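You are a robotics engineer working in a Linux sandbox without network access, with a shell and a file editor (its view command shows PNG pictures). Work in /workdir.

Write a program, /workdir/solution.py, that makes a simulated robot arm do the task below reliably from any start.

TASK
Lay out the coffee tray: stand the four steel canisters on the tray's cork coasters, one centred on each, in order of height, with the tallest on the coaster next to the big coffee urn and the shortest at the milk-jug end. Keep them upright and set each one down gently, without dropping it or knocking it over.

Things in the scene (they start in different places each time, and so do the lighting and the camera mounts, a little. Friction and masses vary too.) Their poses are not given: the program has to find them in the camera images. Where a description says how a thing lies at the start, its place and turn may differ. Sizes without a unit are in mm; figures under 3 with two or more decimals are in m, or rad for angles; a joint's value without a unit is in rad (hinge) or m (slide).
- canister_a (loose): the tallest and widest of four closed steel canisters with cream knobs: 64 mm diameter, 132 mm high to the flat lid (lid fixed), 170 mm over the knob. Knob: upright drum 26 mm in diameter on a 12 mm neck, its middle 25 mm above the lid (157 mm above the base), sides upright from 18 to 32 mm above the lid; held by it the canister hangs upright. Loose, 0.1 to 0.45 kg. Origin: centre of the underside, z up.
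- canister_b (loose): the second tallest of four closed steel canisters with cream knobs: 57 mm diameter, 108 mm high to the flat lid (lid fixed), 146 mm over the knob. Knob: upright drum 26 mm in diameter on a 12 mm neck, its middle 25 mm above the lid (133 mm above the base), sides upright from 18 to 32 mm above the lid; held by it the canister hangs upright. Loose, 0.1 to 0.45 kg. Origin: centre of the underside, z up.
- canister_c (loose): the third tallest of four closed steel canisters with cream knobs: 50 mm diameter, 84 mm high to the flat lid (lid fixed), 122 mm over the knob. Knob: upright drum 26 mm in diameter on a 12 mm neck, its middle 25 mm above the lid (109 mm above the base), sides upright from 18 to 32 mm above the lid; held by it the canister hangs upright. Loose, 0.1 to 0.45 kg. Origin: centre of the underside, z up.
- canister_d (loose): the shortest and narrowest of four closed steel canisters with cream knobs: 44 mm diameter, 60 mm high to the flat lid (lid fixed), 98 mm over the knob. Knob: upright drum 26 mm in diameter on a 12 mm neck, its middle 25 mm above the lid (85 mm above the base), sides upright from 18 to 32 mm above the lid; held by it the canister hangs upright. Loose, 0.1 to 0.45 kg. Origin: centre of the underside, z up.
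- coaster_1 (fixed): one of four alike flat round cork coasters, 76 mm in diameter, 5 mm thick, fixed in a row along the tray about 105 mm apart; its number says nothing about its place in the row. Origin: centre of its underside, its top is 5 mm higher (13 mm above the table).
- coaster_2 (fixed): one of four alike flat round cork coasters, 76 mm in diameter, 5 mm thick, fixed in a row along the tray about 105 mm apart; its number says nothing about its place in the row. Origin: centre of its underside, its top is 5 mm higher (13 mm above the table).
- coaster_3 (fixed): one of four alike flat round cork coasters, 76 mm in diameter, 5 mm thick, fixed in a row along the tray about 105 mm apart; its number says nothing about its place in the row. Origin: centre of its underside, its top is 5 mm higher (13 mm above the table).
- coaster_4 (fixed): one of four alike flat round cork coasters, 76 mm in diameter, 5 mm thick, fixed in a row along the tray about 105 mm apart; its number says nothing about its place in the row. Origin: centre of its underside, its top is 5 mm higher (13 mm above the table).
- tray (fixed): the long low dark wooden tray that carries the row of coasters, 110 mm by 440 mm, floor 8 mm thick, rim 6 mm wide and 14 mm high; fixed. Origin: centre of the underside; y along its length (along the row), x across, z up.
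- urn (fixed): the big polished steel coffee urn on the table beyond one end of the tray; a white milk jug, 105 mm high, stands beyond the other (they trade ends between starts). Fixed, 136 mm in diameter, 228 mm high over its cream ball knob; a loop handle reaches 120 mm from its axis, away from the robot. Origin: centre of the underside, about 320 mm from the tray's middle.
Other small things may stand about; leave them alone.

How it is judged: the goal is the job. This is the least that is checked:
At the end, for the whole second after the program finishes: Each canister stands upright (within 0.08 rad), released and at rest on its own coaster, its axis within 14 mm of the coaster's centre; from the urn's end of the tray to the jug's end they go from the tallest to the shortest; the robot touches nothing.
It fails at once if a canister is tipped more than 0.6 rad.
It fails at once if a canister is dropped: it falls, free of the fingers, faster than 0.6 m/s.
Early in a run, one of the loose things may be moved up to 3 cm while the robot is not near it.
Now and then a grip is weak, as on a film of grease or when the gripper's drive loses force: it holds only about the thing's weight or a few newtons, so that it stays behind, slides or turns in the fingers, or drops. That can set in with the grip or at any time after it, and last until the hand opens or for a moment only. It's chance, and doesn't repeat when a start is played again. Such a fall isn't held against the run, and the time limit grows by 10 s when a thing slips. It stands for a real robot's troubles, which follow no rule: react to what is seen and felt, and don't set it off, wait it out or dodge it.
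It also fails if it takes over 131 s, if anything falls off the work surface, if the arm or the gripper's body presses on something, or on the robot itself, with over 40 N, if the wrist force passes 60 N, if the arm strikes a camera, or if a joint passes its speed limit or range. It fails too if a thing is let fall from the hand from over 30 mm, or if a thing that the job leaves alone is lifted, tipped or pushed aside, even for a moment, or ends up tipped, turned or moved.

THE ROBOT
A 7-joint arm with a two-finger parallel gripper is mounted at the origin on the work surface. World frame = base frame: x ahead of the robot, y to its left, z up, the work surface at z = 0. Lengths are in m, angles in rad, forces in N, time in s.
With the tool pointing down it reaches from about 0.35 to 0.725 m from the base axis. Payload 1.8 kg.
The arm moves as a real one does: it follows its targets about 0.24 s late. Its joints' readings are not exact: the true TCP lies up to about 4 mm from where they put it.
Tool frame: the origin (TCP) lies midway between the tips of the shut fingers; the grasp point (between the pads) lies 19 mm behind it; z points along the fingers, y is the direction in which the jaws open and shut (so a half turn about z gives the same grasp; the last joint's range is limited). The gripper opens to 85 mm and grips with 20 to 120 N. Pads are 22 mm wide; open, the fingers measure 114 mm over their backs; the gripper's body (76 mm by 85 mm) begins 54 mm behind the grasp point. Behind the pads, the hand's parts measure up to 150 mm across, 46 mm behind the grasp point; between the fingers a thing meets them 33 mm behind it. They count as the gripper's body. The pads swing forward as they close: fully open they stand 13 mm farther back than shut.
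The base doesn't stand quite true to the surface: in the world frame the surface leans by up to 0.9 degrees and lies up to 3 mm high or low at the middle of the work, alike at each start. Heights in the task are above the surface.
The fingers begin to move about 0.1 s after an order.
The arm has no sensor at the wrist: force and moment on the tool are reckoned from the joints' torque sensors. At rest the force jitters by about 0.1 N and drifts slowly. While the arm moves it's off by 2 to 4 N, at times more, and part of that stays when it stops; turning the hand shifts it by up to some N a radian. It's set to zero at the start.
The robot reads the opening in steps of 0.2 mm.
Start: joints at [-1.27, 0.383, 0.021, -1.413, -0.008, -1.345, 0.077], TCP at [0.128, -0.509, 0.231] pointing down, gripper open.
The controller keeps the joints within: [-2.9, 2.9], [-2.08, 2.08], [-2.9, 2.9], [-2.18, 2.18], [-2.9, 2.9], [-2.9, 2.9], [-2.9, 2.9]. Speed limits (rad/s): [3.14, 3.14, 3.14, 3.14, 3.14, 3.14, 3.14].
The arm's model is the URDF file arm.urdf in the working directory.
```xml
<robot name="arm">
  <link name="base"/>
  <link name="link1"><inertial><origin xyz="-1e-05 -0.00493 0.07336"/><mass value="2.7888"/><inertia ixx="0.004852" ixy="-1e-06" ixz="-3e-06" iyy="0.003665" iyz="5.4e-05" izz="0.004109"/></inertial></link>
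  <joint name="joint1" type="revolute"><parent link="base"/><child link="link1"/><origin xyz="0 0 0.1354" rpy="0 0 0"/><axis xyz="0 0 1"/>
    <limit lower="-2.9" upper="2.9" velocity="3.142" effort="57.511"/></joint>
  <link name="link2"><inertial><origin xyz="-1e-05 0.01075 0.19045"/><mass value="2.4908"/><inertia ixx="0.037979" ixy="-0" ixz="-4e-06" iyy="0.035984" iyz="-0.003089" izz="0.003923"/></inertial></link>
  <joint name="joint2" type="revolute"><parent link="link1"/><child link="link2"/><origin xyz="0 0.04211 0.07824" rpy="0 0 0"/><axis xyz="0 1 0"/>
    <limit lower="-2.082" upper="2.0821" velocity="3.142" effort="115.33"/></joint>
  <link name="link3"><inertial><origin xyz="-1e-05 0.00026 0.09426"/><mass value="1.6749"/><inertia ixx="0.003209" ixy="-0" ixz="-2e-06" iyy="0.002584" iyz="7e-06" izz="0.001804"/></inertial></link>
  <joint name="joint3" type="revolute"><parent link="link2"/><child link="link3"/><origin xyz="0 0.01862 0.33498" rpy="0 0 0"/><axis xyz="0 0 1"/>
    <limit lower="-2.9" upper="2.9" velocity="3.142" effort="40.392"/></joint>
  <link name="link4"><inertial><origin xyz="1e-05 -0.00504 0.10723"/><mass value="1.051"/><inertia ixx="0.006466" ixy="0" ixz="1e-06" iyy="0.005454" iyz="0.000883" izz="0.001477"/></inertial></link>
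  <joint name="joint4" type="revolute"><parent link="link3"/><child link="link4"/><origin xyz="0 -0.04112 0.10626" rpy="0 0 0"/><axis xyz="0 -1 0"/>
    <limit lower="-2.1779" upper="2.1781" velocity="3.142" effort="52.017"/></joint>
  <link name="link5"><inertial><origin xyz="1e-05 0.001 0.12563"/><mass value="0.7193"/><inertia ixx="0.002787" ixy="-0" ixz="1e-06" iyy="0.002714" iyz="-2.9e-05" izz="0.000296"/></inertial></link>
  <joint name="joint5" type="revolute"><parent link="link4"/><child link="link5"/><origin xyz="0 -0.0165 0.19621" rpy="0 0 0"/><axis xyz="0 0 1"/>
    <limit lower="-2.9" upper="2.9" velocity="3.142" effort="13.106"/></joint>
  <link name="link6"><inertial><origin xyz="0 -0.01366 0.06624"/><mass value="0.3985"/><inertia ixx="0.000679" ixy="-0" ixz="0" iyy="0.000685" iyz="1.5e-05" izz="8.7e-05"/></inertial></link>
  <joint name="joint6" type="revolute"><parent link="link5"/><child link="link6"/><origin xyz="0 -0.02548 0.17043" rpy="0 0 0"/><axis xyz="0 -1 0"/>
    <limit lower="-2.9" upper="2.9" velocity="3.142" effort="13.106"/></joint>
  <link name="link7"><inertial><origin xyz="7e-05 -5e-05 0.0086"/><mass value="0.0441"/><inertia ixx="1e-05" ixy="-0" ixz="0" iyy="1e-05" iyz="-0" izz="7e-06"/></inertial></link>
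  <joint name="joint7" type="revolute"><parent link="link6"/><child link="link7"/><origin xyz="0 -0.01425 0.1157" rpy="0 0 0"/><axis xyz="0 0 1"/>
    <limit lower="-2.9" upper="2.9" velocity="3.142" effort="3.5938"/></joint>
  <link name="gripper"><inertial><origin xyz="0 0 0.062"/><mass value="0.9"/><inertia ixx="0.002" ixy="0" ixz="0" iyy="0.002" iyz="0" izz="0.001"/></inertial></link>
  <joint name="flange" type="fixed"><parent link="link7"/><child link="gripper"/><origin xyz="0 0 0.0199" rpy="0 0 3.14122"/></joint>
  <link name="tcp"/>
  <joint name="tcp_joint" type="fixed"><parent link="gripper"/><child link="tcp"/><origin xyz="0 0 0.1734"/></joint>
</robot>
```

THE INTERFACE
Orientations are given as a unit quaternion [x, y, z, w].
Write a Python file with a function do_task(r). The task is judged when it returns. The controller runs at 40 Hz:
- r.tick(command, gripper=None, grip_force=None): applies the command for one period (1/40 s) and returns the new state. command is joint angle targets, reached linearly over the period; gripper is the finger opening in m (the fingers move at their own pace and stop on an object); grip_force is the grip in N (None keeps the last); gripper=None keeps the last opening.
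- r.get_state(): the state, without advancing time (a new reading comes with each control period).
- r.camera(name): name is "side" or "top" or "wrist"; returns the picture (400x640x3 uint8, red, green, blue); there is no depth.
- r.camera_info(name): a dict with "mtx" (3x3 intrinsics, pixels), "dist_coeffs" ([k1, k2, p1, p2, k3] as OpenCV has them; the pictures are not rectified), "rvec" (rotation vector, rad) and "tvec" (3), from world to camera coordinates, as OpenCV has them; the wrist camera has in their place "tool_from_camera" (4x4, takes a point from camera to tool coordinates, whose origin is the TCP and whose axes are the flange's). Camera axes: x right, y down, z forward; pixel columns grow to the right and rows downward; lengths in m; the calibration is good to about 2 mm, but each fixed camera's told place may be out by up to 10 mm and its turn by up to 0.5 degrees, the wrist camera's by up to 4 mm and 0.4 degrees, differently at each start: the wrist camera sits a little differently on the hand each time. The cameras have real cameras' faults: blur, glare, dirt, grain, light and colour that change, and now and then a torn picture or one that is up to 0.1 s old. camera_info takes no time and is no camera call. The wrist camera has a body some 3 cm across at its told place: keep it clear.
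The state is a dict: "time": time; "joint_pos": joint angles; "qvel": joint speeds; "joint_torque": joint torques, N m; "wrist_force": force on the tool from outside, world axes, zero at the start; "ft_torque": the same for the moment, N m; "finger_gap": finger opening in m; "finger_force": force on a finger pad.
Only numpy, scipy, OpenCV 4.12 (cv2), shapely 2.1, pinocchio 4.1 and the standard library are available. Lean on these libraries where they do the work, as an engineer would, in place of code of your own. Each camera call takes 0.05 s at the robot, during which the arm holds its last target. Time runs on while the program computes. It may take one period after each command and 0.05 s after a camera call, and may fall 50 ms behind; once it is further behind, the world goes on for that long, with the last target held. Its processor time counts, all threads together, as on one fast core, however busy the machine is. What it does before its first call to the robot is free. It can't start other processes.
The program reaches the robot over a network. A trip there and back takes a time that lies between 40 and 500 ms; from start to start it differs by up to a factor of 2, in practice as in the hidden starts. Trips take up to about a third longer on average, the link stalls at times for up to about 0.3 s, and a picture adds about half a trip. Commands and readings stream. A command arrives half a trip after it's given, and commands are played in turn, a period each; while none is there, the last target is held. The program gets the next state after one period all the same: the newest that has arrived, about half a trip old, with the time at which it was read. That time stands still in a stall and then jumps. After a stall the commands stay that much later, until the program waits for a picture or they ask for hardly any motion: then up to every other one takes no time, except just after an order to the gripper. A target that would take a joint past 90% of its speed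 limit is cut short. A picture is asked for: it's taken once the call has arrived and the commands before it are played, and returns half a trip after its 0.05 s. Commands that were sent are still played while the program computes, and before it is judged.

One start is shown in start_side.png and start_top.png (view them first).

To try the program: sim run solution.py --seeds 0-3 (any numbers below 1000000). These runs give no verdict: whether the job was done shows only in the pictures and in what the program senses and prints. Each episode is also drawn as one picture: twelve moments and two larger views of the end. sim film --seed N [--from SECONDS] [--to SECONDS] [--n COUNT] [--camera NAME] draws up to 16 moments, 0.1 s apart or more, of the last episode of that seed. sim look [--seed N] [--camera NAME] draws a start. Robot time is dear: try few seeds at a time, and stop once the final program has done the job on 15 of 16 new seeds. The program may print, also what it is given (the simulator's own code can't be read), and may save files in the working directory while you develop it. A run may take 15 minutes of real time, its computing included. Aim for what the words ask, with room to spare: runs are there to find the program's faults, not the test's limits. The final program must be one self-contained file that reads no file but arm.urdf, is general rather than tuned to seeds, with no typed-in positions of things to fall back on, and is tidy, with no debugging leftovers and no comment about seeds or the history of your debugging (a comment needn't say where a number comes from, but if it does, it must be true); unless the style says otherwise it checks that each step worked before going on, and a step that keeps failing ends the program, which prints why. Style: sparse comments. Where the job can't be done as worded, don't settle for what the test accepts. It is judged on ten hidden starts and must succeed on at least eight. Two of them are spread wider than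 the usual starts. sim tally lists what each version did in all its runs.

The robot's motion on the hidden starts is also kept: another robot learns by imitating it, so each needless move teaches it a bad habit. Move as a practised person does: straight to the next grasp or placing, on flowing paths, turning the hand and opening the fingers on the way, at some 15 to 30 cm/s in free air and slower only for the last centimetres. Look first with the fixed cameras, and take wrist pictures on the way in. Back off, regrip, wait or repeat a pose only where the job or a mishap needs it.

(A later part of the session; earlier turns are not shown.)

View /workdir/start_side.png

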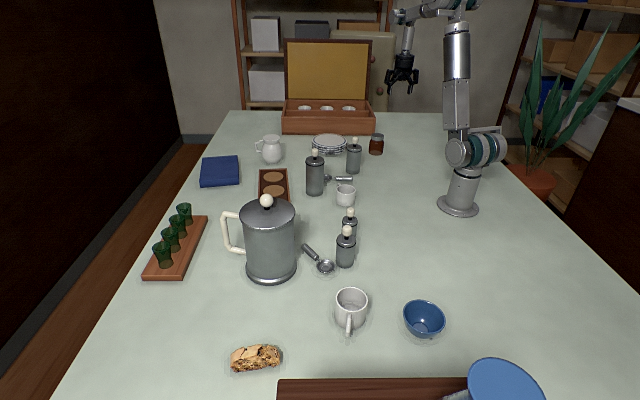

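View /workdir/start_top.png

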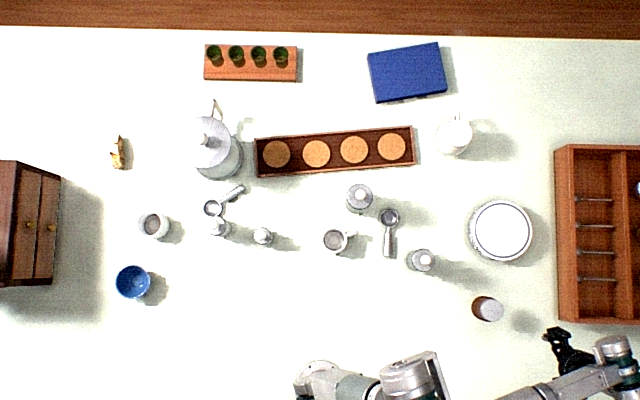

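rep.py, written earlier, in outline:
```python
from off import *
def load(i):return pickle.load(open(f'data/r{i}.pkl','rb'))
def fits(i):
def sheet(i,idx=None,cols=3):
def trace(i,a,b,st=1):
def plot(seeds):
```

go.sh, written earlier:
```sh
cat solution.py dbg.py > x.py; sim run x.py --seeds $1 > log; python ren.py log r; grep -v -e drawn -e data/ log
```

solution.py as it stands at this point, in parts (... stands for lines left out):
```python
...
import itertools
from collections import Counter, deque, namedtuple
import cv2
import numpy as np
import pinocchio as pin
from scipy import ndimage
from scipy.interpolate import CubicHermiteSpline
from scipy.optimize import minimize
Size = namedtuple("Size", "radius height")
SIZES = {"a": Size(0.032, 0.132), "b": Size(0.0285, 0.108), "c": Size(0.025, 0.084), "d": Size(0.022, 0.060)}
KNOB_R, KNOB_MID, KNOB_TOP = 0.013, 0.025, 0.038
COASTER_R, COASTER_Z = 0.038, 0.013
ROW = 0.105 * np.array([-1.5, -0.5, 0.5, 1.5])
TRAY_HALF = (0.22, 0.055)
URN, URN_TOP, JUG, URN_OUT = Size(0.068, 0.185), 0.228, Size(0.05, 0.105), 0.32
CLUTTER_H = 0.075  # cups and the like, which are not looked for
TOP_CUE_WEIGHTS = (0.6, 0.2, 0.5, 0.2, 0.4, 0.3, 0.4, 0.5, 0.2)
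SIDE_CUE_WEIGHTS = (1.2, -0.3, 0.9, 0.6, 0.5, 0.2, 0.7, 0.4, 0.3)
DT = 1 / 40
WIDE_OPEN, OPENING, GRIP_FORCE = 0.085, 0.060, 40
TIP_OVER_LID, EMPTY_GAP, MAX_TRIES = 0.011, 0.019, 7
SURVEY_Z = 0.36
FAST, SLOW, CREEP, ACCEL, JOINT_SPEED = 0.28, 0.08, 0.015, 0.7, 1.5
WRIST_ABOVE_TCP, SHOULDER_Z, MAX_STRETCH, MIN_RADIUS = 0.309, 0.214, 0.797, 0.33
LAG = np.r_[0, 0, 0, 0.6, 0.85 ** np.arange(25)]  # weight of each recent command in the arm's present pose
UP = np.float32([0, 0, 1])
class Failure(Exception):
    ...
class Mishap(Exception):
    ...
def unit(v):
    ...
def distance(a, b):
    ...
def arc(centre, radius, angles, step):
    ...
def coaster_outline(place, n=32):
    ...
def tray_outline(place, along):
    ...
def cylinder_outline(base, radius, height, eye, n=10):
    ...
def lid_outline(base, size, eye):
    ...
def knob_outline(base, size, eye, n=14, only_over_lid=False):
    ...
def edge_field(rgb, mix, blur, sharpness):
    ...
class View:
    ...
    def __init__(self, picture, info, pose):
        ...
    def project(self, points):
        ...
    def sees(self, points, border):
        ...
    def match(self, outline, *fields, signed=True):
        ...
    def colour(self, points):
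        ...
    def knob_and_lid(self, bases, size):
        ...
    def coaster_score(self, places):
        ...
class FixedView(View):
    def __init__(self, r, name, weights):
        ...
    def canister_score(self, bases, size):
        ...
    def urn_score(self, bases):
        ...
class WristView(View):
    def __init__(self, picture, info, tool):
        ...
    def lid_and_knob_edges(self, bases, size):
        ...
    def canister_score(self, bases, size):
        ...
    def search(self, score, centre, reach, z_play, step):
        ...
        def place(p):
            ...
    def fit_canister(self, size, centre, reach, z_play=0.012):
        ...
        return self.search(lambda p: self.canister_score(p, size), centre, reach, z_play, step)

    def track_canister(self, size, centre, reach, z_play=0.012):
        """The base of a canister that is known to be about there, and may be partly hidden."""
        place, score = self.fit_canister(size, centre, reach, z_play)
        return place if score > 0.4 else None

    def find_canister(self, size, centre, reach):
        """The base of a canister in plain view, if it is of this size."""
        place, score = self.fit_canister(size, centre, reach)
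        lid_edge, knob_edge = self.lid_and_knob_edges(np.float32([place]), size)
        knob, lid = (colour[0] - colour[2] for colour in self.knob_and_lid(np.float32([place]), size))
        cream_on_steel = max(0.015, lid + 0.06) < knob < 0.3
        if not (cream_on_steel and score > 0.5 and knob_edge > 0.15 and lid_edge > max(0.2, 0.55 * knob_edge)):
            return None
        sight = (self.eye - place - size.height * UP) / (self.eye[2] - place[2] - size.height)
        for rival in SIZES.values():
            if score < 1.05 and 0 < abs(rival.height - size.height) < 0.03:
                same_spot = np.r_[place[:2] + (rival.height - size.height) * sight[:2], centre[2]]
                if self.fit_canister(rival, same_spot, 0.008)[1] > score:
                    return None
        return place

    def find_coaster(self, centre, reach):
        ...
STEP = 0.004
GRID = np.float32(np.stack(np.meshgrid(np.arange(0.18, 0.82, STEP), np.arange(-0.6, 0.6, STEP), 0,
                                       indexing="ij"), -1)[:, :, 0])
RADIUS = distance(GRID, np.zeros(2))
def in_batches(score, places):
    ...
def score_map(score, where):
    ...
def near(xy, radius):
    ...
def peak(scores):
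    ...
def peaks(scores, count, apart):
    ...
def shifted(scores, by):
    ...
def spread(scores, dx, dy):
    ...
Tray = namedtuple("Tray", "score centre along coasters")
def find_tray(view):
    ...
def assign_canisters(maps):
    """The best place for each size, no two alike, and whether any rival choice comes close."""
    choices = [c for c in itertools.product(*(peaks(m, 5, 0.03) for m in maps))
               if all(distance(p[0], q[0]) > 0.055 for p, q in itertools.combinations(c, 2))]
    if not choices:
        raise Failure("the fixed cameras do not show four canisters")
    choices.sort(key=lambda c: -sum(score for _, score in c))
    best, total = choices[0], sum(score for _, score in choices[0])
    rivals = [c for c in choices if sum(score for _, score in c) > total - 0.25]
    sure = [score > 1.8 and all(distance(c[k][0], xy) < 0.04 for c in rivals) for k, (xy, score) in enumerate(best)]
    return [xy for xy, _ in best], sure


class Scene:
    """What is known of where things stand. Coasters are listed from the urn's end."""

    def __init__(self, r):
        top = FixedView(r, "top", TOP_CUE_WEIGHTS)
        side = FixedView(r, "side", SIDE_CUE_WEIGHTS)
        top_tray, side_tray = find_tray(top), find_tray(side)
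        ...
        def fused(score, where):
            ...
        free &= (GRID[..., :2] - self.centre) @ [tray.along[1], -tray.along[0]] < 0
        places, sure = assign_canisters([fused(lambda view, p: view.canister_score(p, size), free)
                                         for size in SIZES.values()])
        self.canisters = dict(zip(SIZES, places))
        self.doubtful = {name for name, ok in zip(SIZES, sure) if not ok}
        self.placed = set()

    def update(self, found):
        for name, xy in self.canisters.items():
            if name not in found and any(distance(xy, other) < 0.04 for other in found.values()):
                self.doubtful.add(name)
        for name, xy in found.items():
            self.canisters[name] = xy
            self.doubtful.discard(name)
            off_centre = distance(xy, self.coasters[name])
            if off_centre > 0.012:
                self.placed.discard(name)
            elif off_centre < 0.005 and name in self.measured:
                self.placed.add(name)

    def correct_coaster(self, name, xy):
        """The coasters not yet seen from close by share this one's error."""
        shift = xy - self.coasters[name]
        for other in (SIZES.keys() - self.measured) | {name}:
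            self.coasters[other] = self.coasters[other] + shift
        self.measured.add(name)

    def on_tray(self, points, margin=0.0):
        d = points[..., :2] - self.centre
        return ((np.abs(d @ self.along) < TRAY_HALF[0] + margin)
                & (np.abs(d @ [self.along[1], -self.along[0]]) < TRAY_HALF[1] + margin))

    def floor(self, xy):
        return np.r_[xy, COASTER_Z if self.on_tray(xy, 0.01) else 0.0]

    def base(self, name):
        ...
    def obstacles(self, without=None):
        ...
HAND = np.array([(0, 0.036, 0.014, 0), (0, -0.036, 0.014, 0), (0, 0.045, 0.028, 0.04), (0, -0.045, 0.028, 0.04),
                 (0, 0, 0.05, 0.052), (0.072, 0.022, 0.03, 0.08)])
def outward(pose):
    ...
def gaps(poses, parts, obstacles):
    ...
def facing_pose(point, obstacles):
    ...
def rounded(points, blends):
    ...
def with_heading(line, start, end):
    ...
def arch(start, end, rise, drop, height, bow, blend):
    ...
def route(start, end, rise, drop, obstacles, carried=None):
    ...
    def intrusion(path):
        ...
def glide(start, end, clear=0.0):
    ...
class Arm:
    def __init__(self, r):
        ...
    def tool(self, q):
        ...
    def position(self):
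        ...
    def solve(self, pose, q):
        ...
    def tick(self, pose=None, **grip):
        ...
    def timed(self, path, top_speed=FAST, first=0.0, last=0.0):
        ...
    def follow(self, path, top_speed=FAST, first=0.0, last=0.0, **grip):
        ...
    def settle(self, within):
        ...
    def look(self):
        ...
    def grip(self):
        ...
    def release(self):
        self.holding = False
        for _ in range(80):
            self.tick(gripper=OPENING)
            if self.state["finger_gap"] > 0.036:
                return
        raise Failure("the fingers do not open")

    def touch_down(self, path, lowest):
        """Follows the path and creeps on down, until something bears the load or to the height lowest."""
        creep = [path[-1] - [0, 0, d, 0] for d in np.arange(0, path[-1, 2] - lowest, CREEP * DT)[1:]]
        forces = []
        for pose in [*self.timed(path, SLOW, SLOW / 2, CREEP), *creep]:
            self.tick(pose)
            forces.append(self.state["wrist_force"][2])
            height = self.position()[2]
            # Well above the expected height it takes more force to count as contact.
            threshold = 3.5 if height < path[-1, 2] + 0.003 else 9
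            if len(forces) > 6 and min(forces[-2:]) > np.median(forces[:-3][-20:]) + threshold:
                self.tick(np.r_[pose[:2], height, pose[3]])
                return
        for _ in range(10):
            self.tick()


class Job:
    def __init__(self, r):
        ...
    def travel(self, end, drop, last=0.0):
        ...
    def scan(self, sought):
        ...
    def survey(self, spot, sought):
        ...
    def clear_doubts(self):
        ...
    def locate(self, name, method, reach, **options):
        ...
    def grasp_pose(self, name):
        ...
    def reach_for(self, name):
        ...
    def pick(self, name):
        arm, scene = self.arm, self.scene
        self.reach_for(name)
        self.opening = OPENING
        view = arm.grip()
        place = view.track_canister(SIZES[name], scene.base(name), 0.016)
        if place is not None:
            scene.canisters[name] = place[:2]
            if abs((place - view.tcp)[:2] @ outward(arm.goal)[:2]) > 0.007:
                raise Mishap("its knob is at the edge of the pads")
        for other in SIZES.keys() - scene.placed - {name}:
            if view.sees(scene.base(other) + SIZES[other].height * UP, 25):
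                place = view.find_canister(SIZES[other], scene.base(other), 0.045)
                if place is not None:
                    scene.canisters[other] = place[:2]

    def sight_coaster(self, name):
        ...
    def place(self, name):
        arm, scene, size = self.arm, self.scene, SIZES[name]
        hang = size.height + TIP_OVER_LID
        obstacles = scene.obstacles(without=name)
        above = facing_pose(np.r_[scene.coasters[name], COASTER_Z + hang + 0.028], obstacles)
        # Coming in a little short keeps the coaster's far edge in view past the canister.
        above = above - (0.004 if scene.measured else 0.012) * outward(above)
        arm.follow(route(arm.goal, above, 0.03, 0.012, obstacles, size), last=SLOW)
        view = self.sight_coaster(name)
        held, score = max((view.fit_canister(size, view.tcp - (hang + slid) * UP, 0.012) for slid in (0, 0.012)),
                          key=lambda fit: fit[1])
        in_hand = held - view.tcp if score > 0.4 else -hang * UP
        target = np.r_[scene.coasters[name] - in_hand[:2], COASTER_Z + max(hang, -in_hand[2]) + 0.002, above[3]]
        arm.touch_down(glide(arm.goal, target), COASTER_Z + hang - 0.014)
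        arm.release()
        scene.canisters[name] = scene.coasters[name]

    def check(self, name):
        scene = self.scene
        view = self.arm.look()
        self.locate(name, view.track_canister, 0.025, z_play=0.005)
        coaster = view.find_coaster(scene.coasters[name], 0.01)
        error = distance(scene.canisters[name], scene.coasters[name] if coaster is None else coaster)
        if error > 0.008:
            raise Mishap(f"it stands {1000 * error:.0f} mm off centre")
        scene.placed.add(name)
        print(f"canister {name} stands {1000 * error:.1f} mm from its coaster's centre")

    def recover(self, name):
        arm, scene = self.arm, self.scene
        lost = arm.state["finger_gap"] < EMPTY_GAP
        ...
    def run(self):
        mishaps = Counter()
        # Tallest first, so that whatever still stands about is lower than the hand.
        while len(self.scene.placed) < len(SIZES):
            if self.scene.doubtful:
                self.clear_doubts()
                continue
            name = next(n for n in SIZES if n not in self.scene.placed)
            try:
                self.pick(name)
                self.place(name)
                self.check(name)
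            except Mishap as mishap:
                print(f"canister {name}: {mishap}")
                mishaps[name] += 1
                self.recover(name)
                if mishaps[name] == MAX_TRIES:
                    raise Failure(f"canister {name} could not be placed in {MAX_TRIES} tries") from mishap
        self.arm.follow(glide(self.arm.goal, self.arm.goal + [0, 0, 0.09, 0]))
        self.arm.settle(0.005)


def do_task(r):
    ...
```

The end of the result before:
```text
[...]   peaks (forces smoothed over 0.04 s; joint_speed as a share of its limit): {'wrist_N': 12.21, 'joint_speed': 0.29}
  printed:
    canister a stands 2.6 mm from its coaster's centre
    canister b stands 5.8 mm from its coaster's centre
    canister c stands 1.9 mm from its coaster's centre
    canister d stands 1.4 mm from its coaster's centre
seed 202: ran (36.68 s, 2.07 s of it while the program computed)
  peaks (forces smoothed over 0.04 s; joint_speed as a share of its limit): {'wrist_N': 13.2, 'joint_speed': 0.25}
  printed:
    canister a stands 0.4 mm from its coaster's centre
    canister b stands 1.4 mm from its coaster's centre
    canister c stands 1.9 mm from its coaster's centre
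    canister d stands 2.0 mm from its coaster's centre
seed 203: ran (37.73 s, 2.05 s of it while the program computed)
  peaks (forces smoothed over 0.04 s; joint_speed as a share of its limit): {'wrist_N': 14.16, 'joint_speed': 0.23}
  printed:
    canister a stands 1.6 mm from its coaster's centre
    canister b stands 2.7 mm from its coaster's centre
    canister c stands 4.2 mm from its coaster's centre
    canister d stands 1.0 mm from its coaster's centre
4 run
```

```bash
cd /workdir; sim run solution.py --seeds 204-209 | grep -v drawn
```

```text
seed 204: ran (39.88 s, 2.22 s of it while the program computed)
  peaks (forces smoothed over 0.04 s; joint_speed as a share of its limit): {'wrist_N': 12.13, 'joint_speed': 0.29}
  printed:
    canister a: its knob is at the edge of the pads
    canister a: it slipped out of the fingers
    canister a stands 2.3 mm from its coaster's centre
    canister b stands 1.8 mm from its coaster's centre
    canister c stands 1.0 mm from its coaster's centre
    canister d stands 3.5 mm from its coaster's centre
seed 205: ran (41.55 s, 2.36 s of it while the program computed)
  peaks (forces smoothed over 0.04 s; joint_speed as a share of its limit): {'wrist_N': 14.53, 'joint_speed': 0.26}
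  printed:
    canister a stands 3.1 mm from its coaster's centre
    canister b: it slipped out of the fingers
    canister b stands 3.1 mm from its coaster's centre
    canister c stands 0.9 mm from its coaster's centre
    canister d stands 4.3 mm from its coaster's centre
seed 206: ran (38.99 s, 1.88 s of it while the program computed)
  peaks (forces smoothed over 0.04 s; joint_speed as a share of its limit): {'wrist_N': 10.96, 'joint_speed': 0.27}
  printed:
    canister a stands 2.8 mm from its coaster's centre
    canister b: it slipped out of the fingers
    canister b stands 2.0 mm from its coaster's centre
    canister c stands 3.0 mm from its coaster's centre
    canister d stands 2.1 mm from its coaster's centre
seed 207: ran (40.42 s, 2.16 s of it while the program computed)
  peaks (forces smoothed over 0.04 s; joint_speed as a share of its limit): {'wrist_N': 12.15, 'joint_speed': 0.28}
  printed:
    canister a stands 4.5 mm from its coaster's centre
    canister b stands 2.3 mm from its coaster's centre
    canister c: its knob is at the edge of the pads
    canister c stands 1.4 mm from its coaster's centre
    canister d stands 0.9 mm from its coaster's centre
seed 208: ran (40.17 s, 2.23 s of it while the program computed)
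  peaks (forces smoothed over 0.04 s; joint_speed as a share of its limit): {'wrist_N': 15.17, 'joint_speed': 0.28}
  printed:
    canister a stands 0.4 mm from its coaster's centre
    canister b stands 0.1 mm from its coaster's centre
    canister c stands 4.9 mm from its coaster's centre
    canister d stands 2.2 mm from its coaster's centre
seed 209: ran (36.54 s, 1.93 s of it while the program computed)
  peaks (forces smoothed over 0.04 s; joint_speed as a share of its limit): {'wrist_N': 8.95, 'joint_speed': 0.28}
  printed:
    canister a stands 4.3 mm from its coaster's centre
    canister b stands 3.8 mm from its coaster's centre
    canister c stands 7.6 mm from its coaster's centre
    canister d stands 0.7 mm from its coaster's centre
6 run
```

```bash
cd /workdir; sim film --seed 207 --from 19.5 --to 25.5 --n 16 --camera wrist; sim film --seed 204 --from 4.5 --to 11.5 --n 16 --camera wrist; cp pics/$(ls -t pics | grep 'part.*_207' | head -1) pics/a.png; cp pics/$(ls -t pics | grep 'part.*_204' | head -1) pics/b.png
```

View /workdir/pics/a.png

View /workdir/pics/b.png

```text
picture: /workdir/pics/part_1_207.png
picture: /workdir/pics/part_2_204.png
```

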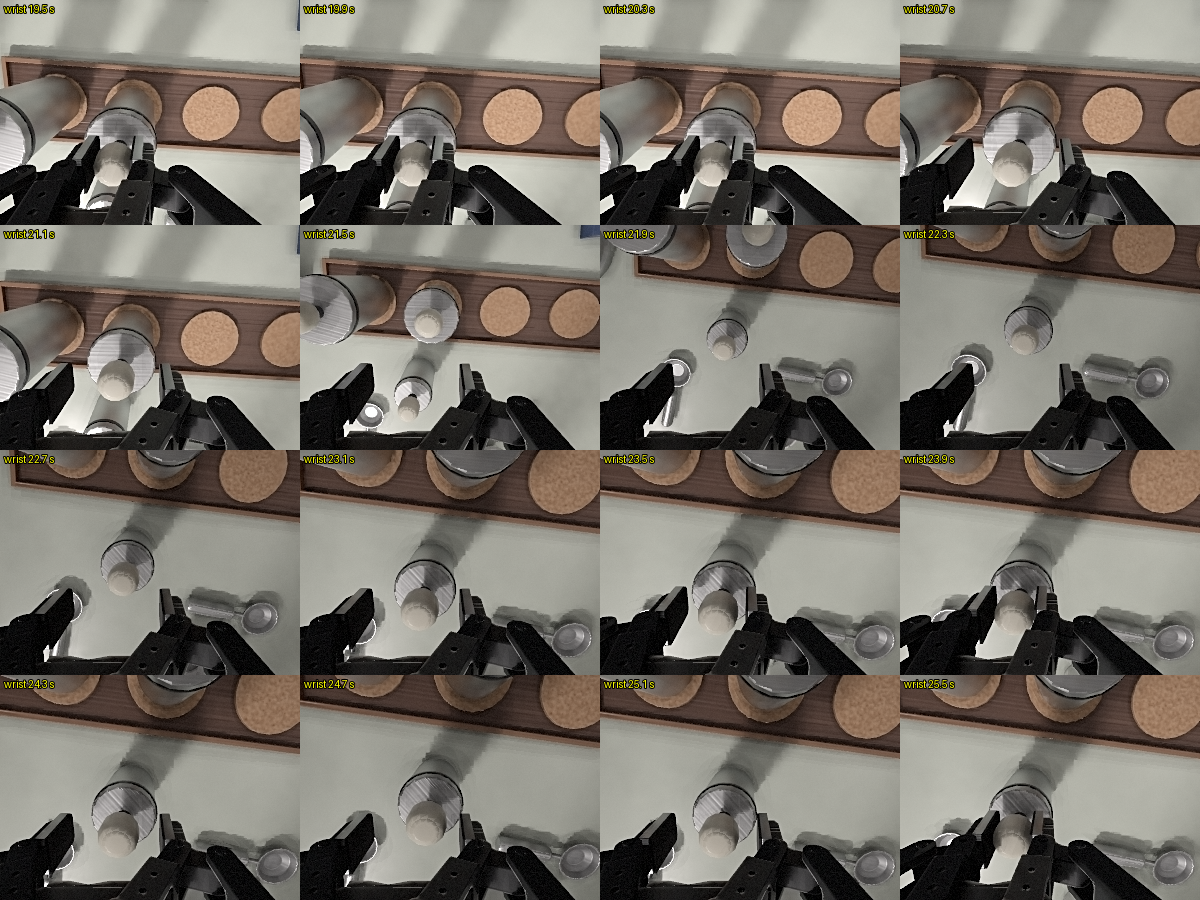

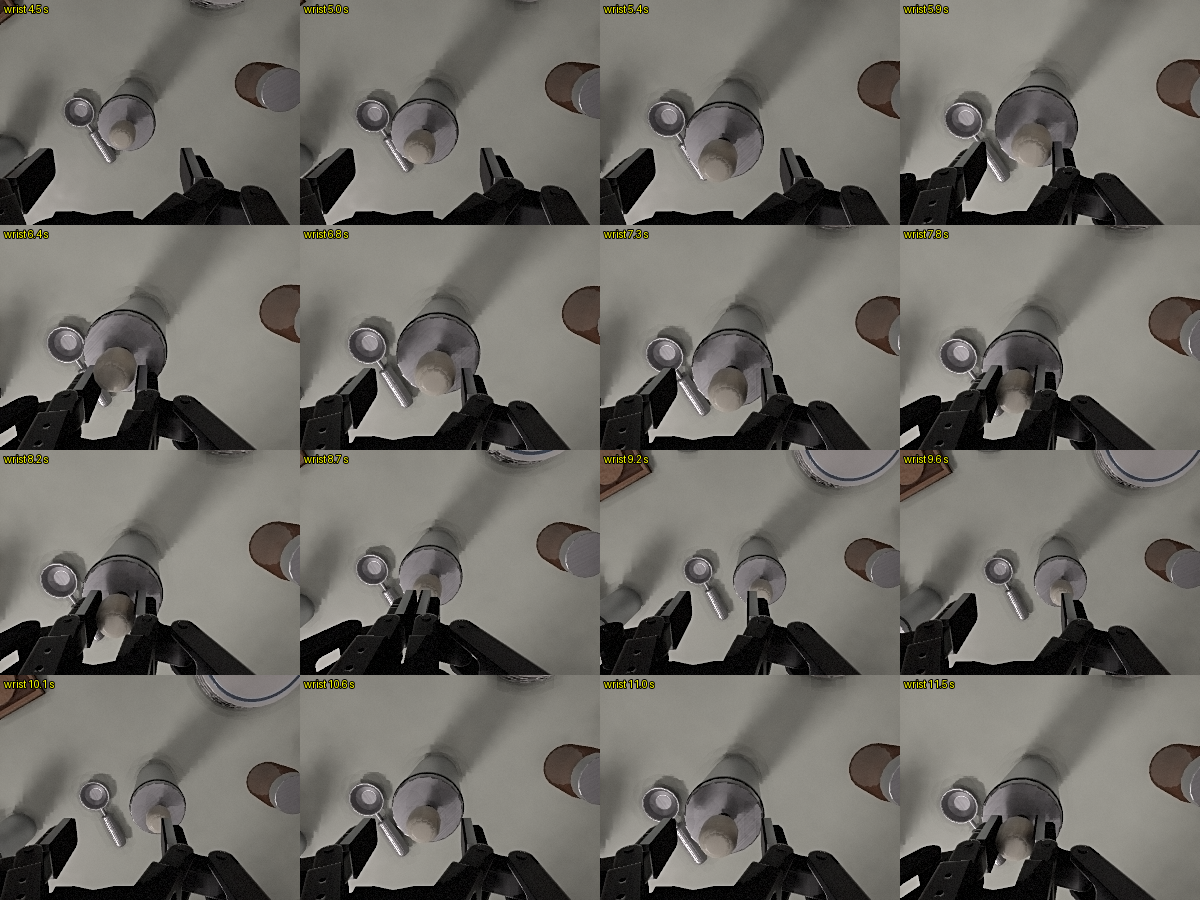

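```bash
cd /workdir; cat > t21.py <<'E'
from rep import *
from scipy.interpolate import CubicHermiteSpline as H
from collections import defaultdict
E=defaultdict(list)
def view(d,e):
    _,im,s0,s1=d['pics'][e[2]-1];k=[x for x in d['ev'] if x[0]=='look' and x[2]==e[2]-1][0][1];Q=np.array([x[0] for x in d['log'][k-30:k]])[::-1]
    T=max(s1['time']-s0['time'],1e-3);P=H([0,T],[s0['joint_pos'],s1['joint_pos']],[s0['qvel'],s1['qvel']])(np.linspace(0,T,30))
    q=P[np.linalg.norm(P-np.average(Q[:len(LAG)],0,LAG),axis=1).argmin()];return WristView(im,d['wrist_info'],arm.tool(q)),arm.tool(q)
for i in [3,8,9,10,11,15,21,100,101,102,103,104,105]:
  d=load(i);F=[e for e in d['ev'] if e[0]=='fit']
  for e in F:
    if e[4]==.016:
      v,T=view(d,e);z=min(SIZES.values(),key=lambda z:abs(z.height+.011-v.tcp[2]))
      for zp in(.012,.005):
        p,s=v.fit_canister(z,e[3],.016,zp);E['x',zp].append((p-e[3])@T[:3,0]*1000);E['abs',zp].append((p-v.tcp)@T[:3,0]*1000);E['s',zp].append(s)
  mv=[e for e in F if e[4]==.045 and e[8]==0];st=[e for e in F if e[4]==.01 and e[8]==0]
  for n in(1,2,3):
    a=view(d,st[n-1])[0].find_coaster(st[n][5][:2],.02);b=view(d,mv[n])[0].find_coaster(st[n][5][:2],.02);t=view(d,st[n])[0].find_coaster(st[n][5][:2],.01)
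    for k,x in(('static',a),('moving',b),('mean',(a+b)/2)):E[k].append(np.linalg.norm(x-t)*1000)
for k,e in E.items():print(k,np.percentile(e,[0,5,50,95,100]).round(2),'rms %.2f'%np.sqrt(np.mean(np.square(e))))
E
python t21.py
```

```text
('x', 0.012) [-0.64 -0.4   0.02  0.57  0.89] rms 0.32
('abs', 0.012) [-3.66 -3.05 -0.79  1.5   2.28] rms 1.42
('s', 0.012) [0.65 0.69 0.82 0.97 1.07] rms 0.83
('x', 0.005) [-1.   -0.67  0.04  0.47  0.99] rms 0.36
('abs', 0.005) [-3.8  -3.14 -0.91  1.59  2.3 ] rms 1.48
('s', 0.005) [0.65 0.69 0.82 0.97 1.07] rms 0.83
static [0.43 0.69 2.05 3.65 4.13] rms 2.33
moving [0.15 0.63 2.18 4.63 7.37] rms 2.71
mean [0.37 0.47 1.55 3.21 4.93] rms 1.99
```

```bash
cd /workdir; sh go.sh 207; python -c "
from rep import *
fits(207)
d=load(207);sheet(207,[e[2]-1 for e in d['ev'] if e[0]=='fit' and e[4]==.016],3)" | grep -E 'reach 0.0(16|36)'
```

View /workdir/pics/a.png

```text
seed 207: ran (38.6 s, 2.45 s of it while the program computed)
  peaks (forces smoothed over 0.04 s; joint_speed as a share of its limit): {'wrist_N': 11.93, 'joint_speed': 0.28}
  printed:
    canister a stands 4.0 mm from its coaster's centre
    canister b stands 3.0 mm from its coaster's centre
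    canister c stands 1.9 mm from its coaster's centre
    canister d stands 0.3 mm from its coaster's centre
1 run
      fit pic 5 prior [0.392 0.404 0.   ] reach 0.036 -> [390.1 402.1   2.4] 0.83 rel [  -2.    -2.6 -147.1]
      fit pic 6 prior [0.39  0.402 0.   ] reach 0.016 -> [389.3 402.9   2.7] 0.64 rel [  -3.    -0.7 -140.4]
      fit pic 10 prior [ 0.556 -0.115  0.   ] reach 0.036 -> [ 554.7 -115.2   -0.1] 0.71 rel [  -2.3   -0.6 -124.9]
      fit pic 11 prior [ 0.555 -0.115  0.   ] reach 0.016 -> [ 555.  -114.5    0.6] 0.64 rel [  -0.9    0.2 -118.5]
      fit pic 15 prior [0.548 0.084 0.   ] reach 0.036 -> [548.8  83.    0.2] 0.61 rel [  -0.6   -0.9 -100.6]
      fit pic 16 prior [0.549 0.083 0.   ] reach 0.016 -> [548.8  83.6   0.7] 0.48 rel [  0.3  -0.1 -94.6]
      fit pic 20 prior [ 0.322 -0.38   0.   ] reach 0.036 -> [ 322.  -378.5    2.9] 0.67 rel [  0.3   1.5 -73.9]
      fit pic 21 prior [ 0.322 -0.379  0.   ] reach 0.016 -> [ 320.1 -377.8    0.1] 0.59 rel [ -1.7   1.9 -71.2]
```

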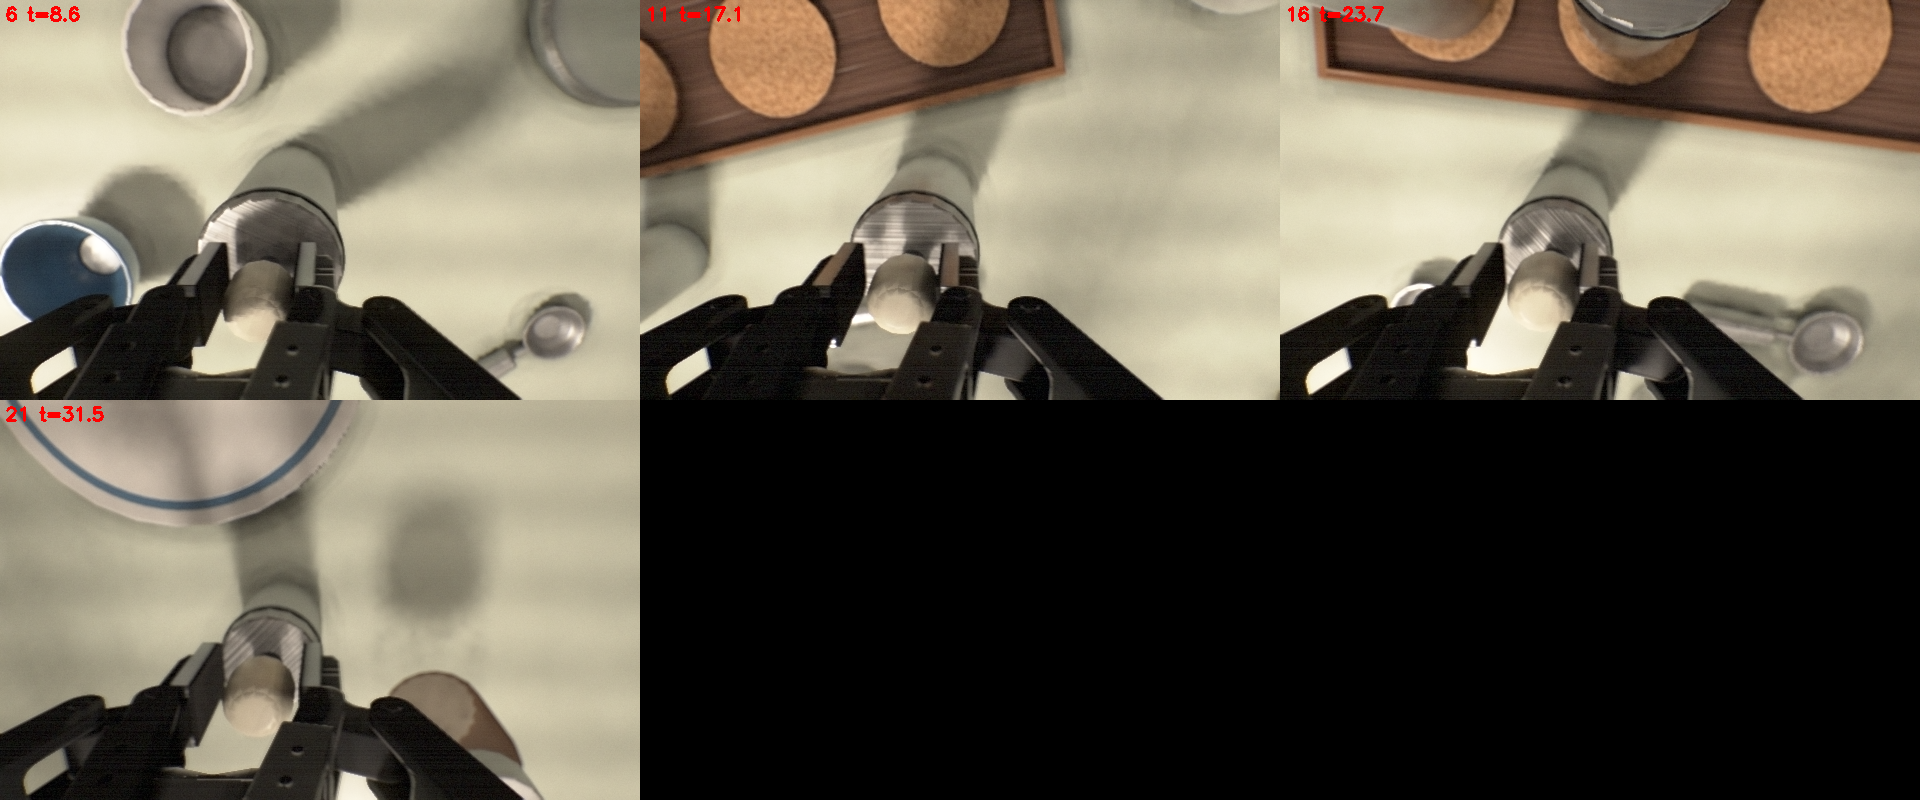

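```bash
cd /workdir; python - <<'E'
exec(open('ed.py').read())
rep('''    def find_canister(self''','''    def in_hand(self, size, slides=(0,)):
        """The held canister's base relative to the TCP; off centre only on clear evidence."""
        hanging = self.tcp - (size.height + TIP_OVER_LID) * UP
        base, score = self.fit_canister(size, hanging, 0.004, 0.006)
        other, rival = max((self.fit_canister(size, hanging - s * UP, 0.016) for s in slides), key=lambda fit: fit[1])
        if rival > score + 0.12:
            base, score = other, rival
        return (base if score > 0.4 else hanging) - self.tcp

    def find_canister(self''')
between("        place = view.track_canister(SIZES[name], scene.base(name), 0.016)","        for other in",'''        offset = view.in_hand(SIZES[name])[:2]
        scene.canisters[name] = view.tcp[:2] + offset
        if abs(offset @ outward(arm.goal)[:2]) > 0.007:
            raise Mishap("its knob is at the edge of the pads")
''')
between("        view = self.sight_coaster(name)","        target =",'''        in_hand = self.sight_coaster(name).in_hand(size, slides=(0, 0.012))
''')
between("    def correct_coaster","    def on_tray",'''    def correct_coaster(self, name, xy):
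        """Close sightings of a coaster are averaged; those not yet sighted share the first one's correction."""
        shift = xy - self.coasters[name]
        if name in self.measured:
            self.coasters[name] = self.coasters[name] + shift / 2
            return
        for other in SIZES.keys() - self.measured:
            self.coasters[other] = self.coasters[other] + shift
        self.measured.add(name)

''')
rep('''mm from its coaster's centre")
''','''mm from its coaster's centre")
        following = scene.next_canister()
        if following and (coaster := view.find_coaster(scene.coasters[following], 0.025)) is not None:
            scene.correct_coaster(following, coaster)
''')
rep('''    def update(self, found):''','''    def next_canister(self):
        # Tallest first, so that whatever still stands about is lower than the hand.
        return next((name for name in SIZES if name not in self.placed), None)

    def update(self, found):''')
between("        # Tallest first, so that whatever still stands about is lower than the hand.\n        while","            try:",'''        while name := self.scene.next_canister():
            if self.scene.doubtful:
                self.clear_doubts()
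                continue
''')
rep('"""What is known of where things stand. Coasters are listed from the urn\'s end."""','"""What is known of where things stand. Each coaster goes by the name of its canister."""')
save()
E
cat > t22.py <<'E'
from rep import *
for i,k,n in((207,16,'c'),(207,21,'d'),(4,6,'a'),(6,7,'a'),(10,None,'a'),(21,None,'c')):
    d=load(i)
    if k is None:k=[e for e in d['ev'] if e[0]=='touch_down']['abcd'.index(n)][2]-1
    p=d['pics'][k];v=WristView(p[1],d['wrist_info'],arm.tool(p[3]['joint_pos']));t=time.process_time()
    print(i,n,v.in_hand(SIZES[n],(0,.012))*1000+[0,0,SIZES[n].height*1000+11],time.process_time()-t)
E
OMP_NUM_THREADS=1 python t22.py; sim run solution.py --seeds 300-305 | grep -v drawn
```

```text
207 c [ 0.163 -0.112  0.16 ] 0.05364880999999999
207 d [-1.954  2.422 -1.708] 0.06884382
4 a [-9.842  2.437 -1.508] 0.05363224999999994
6 a [ 0.254 -1.681  5.117] 0.06497658000000006
10 a [ 1.012  2.345 -5.969] 0.07172421000000007
21 c [-1.69   0.149 -2.806] 0.05253761999999995
seed 300: ran (39.73 s, 2.23 s of it while the program computed)
  peaks (forces smoothed over 0.04 s; joint_speed as a share of its limit): {'wrist_N': 18.51, 'joint_speed': 0.28}
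  printed:
    canister a stands 4.6 mm from its coaster's centre
    canister b stands 1.2 mm from its coaster's centre
    canister c stands 1.9 mm from its coaster's centre
    canister d stands 0.8 mm from its coaster's centre
seed 301: ran (38.46 s, 1.77 s of it while the program computed)
  peaks (forces smoothed over 0.04 s; joint_speed as a share of its limit): {'wrist_N': 16.56, 'joint_speed': 0.48}
  printed:
    canister a stands 4.0 mm from its coaster's centre
    canister b stands 0.9 mm from its coaster's centre
    canister c stands 0.2 mm from its coaster's centre
    canister d stands 0.6 mm from its coaster's centre
seed 302: ran (36.33 s, 2.04 s of it while the program computed)
  peaks (forces smoothed over 0.04 s; joint_speed as a share of its limit): {'wrist_N': 13.59, 'joint_speed': 0.24}
  printed:
    canister a stands 1.8 mm from its coaster's centre
    canister b stands 1.4 mm from its coaster's centre
    canister c stands 1.7 mm from its coaster's centre
    canister d stands 1.6 mm from its coaster's centre
seed 303: ran (43.11 s, 1.92 s of it while the program computed)
  peaks (forces smoothed over 0.04 s; joint_speed as a share of its limit): {'wrist_N': 12.71, 'joint_speed': 0.48}
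  printed:
    canister a stands 3.4 mm from its coaster's centre
    canister b stands 1.5 mm from its coaster's centre
    canister c stands 2.3 mm from its coaster's centre
    canister d stands 0.7 mm from its coaster's centre
seed 304: ran (39.25 s, 2.15 s of it while the program computed)
  peaks (forces smoothed over 0.04 s; joint_speed as a share of its limit): {'wrist_N': 13.08, 'joint_speed': 0.22}
  printed:
    canister a: it slipped out of the fingers
    canister a stands 3.1 mm from its coaster's centre
    canister b stands 1.0 mm from its coaster's centre
    canister c stands 0.5 mm from its coaster's centre
    canister d stands 3.3 mm from its coaster's centre
seed 305: ran (37.98 s, 2.73 s of it while the program computed)
  peaks (forces smoothed over 0.04 s; joint_speed as a share of its limit): {'wrist_N': 13.71, 'joint_speed': 0.27}
  printed:
    canister a stands 4.3 mm from its coaster's centre
    canister b stands 2.0 mm from its coaster's centre
    canister c stands 1.7 mm from its coaster's centre
    canister d stands 3.0 mm from its coaster's centre
6 run
```

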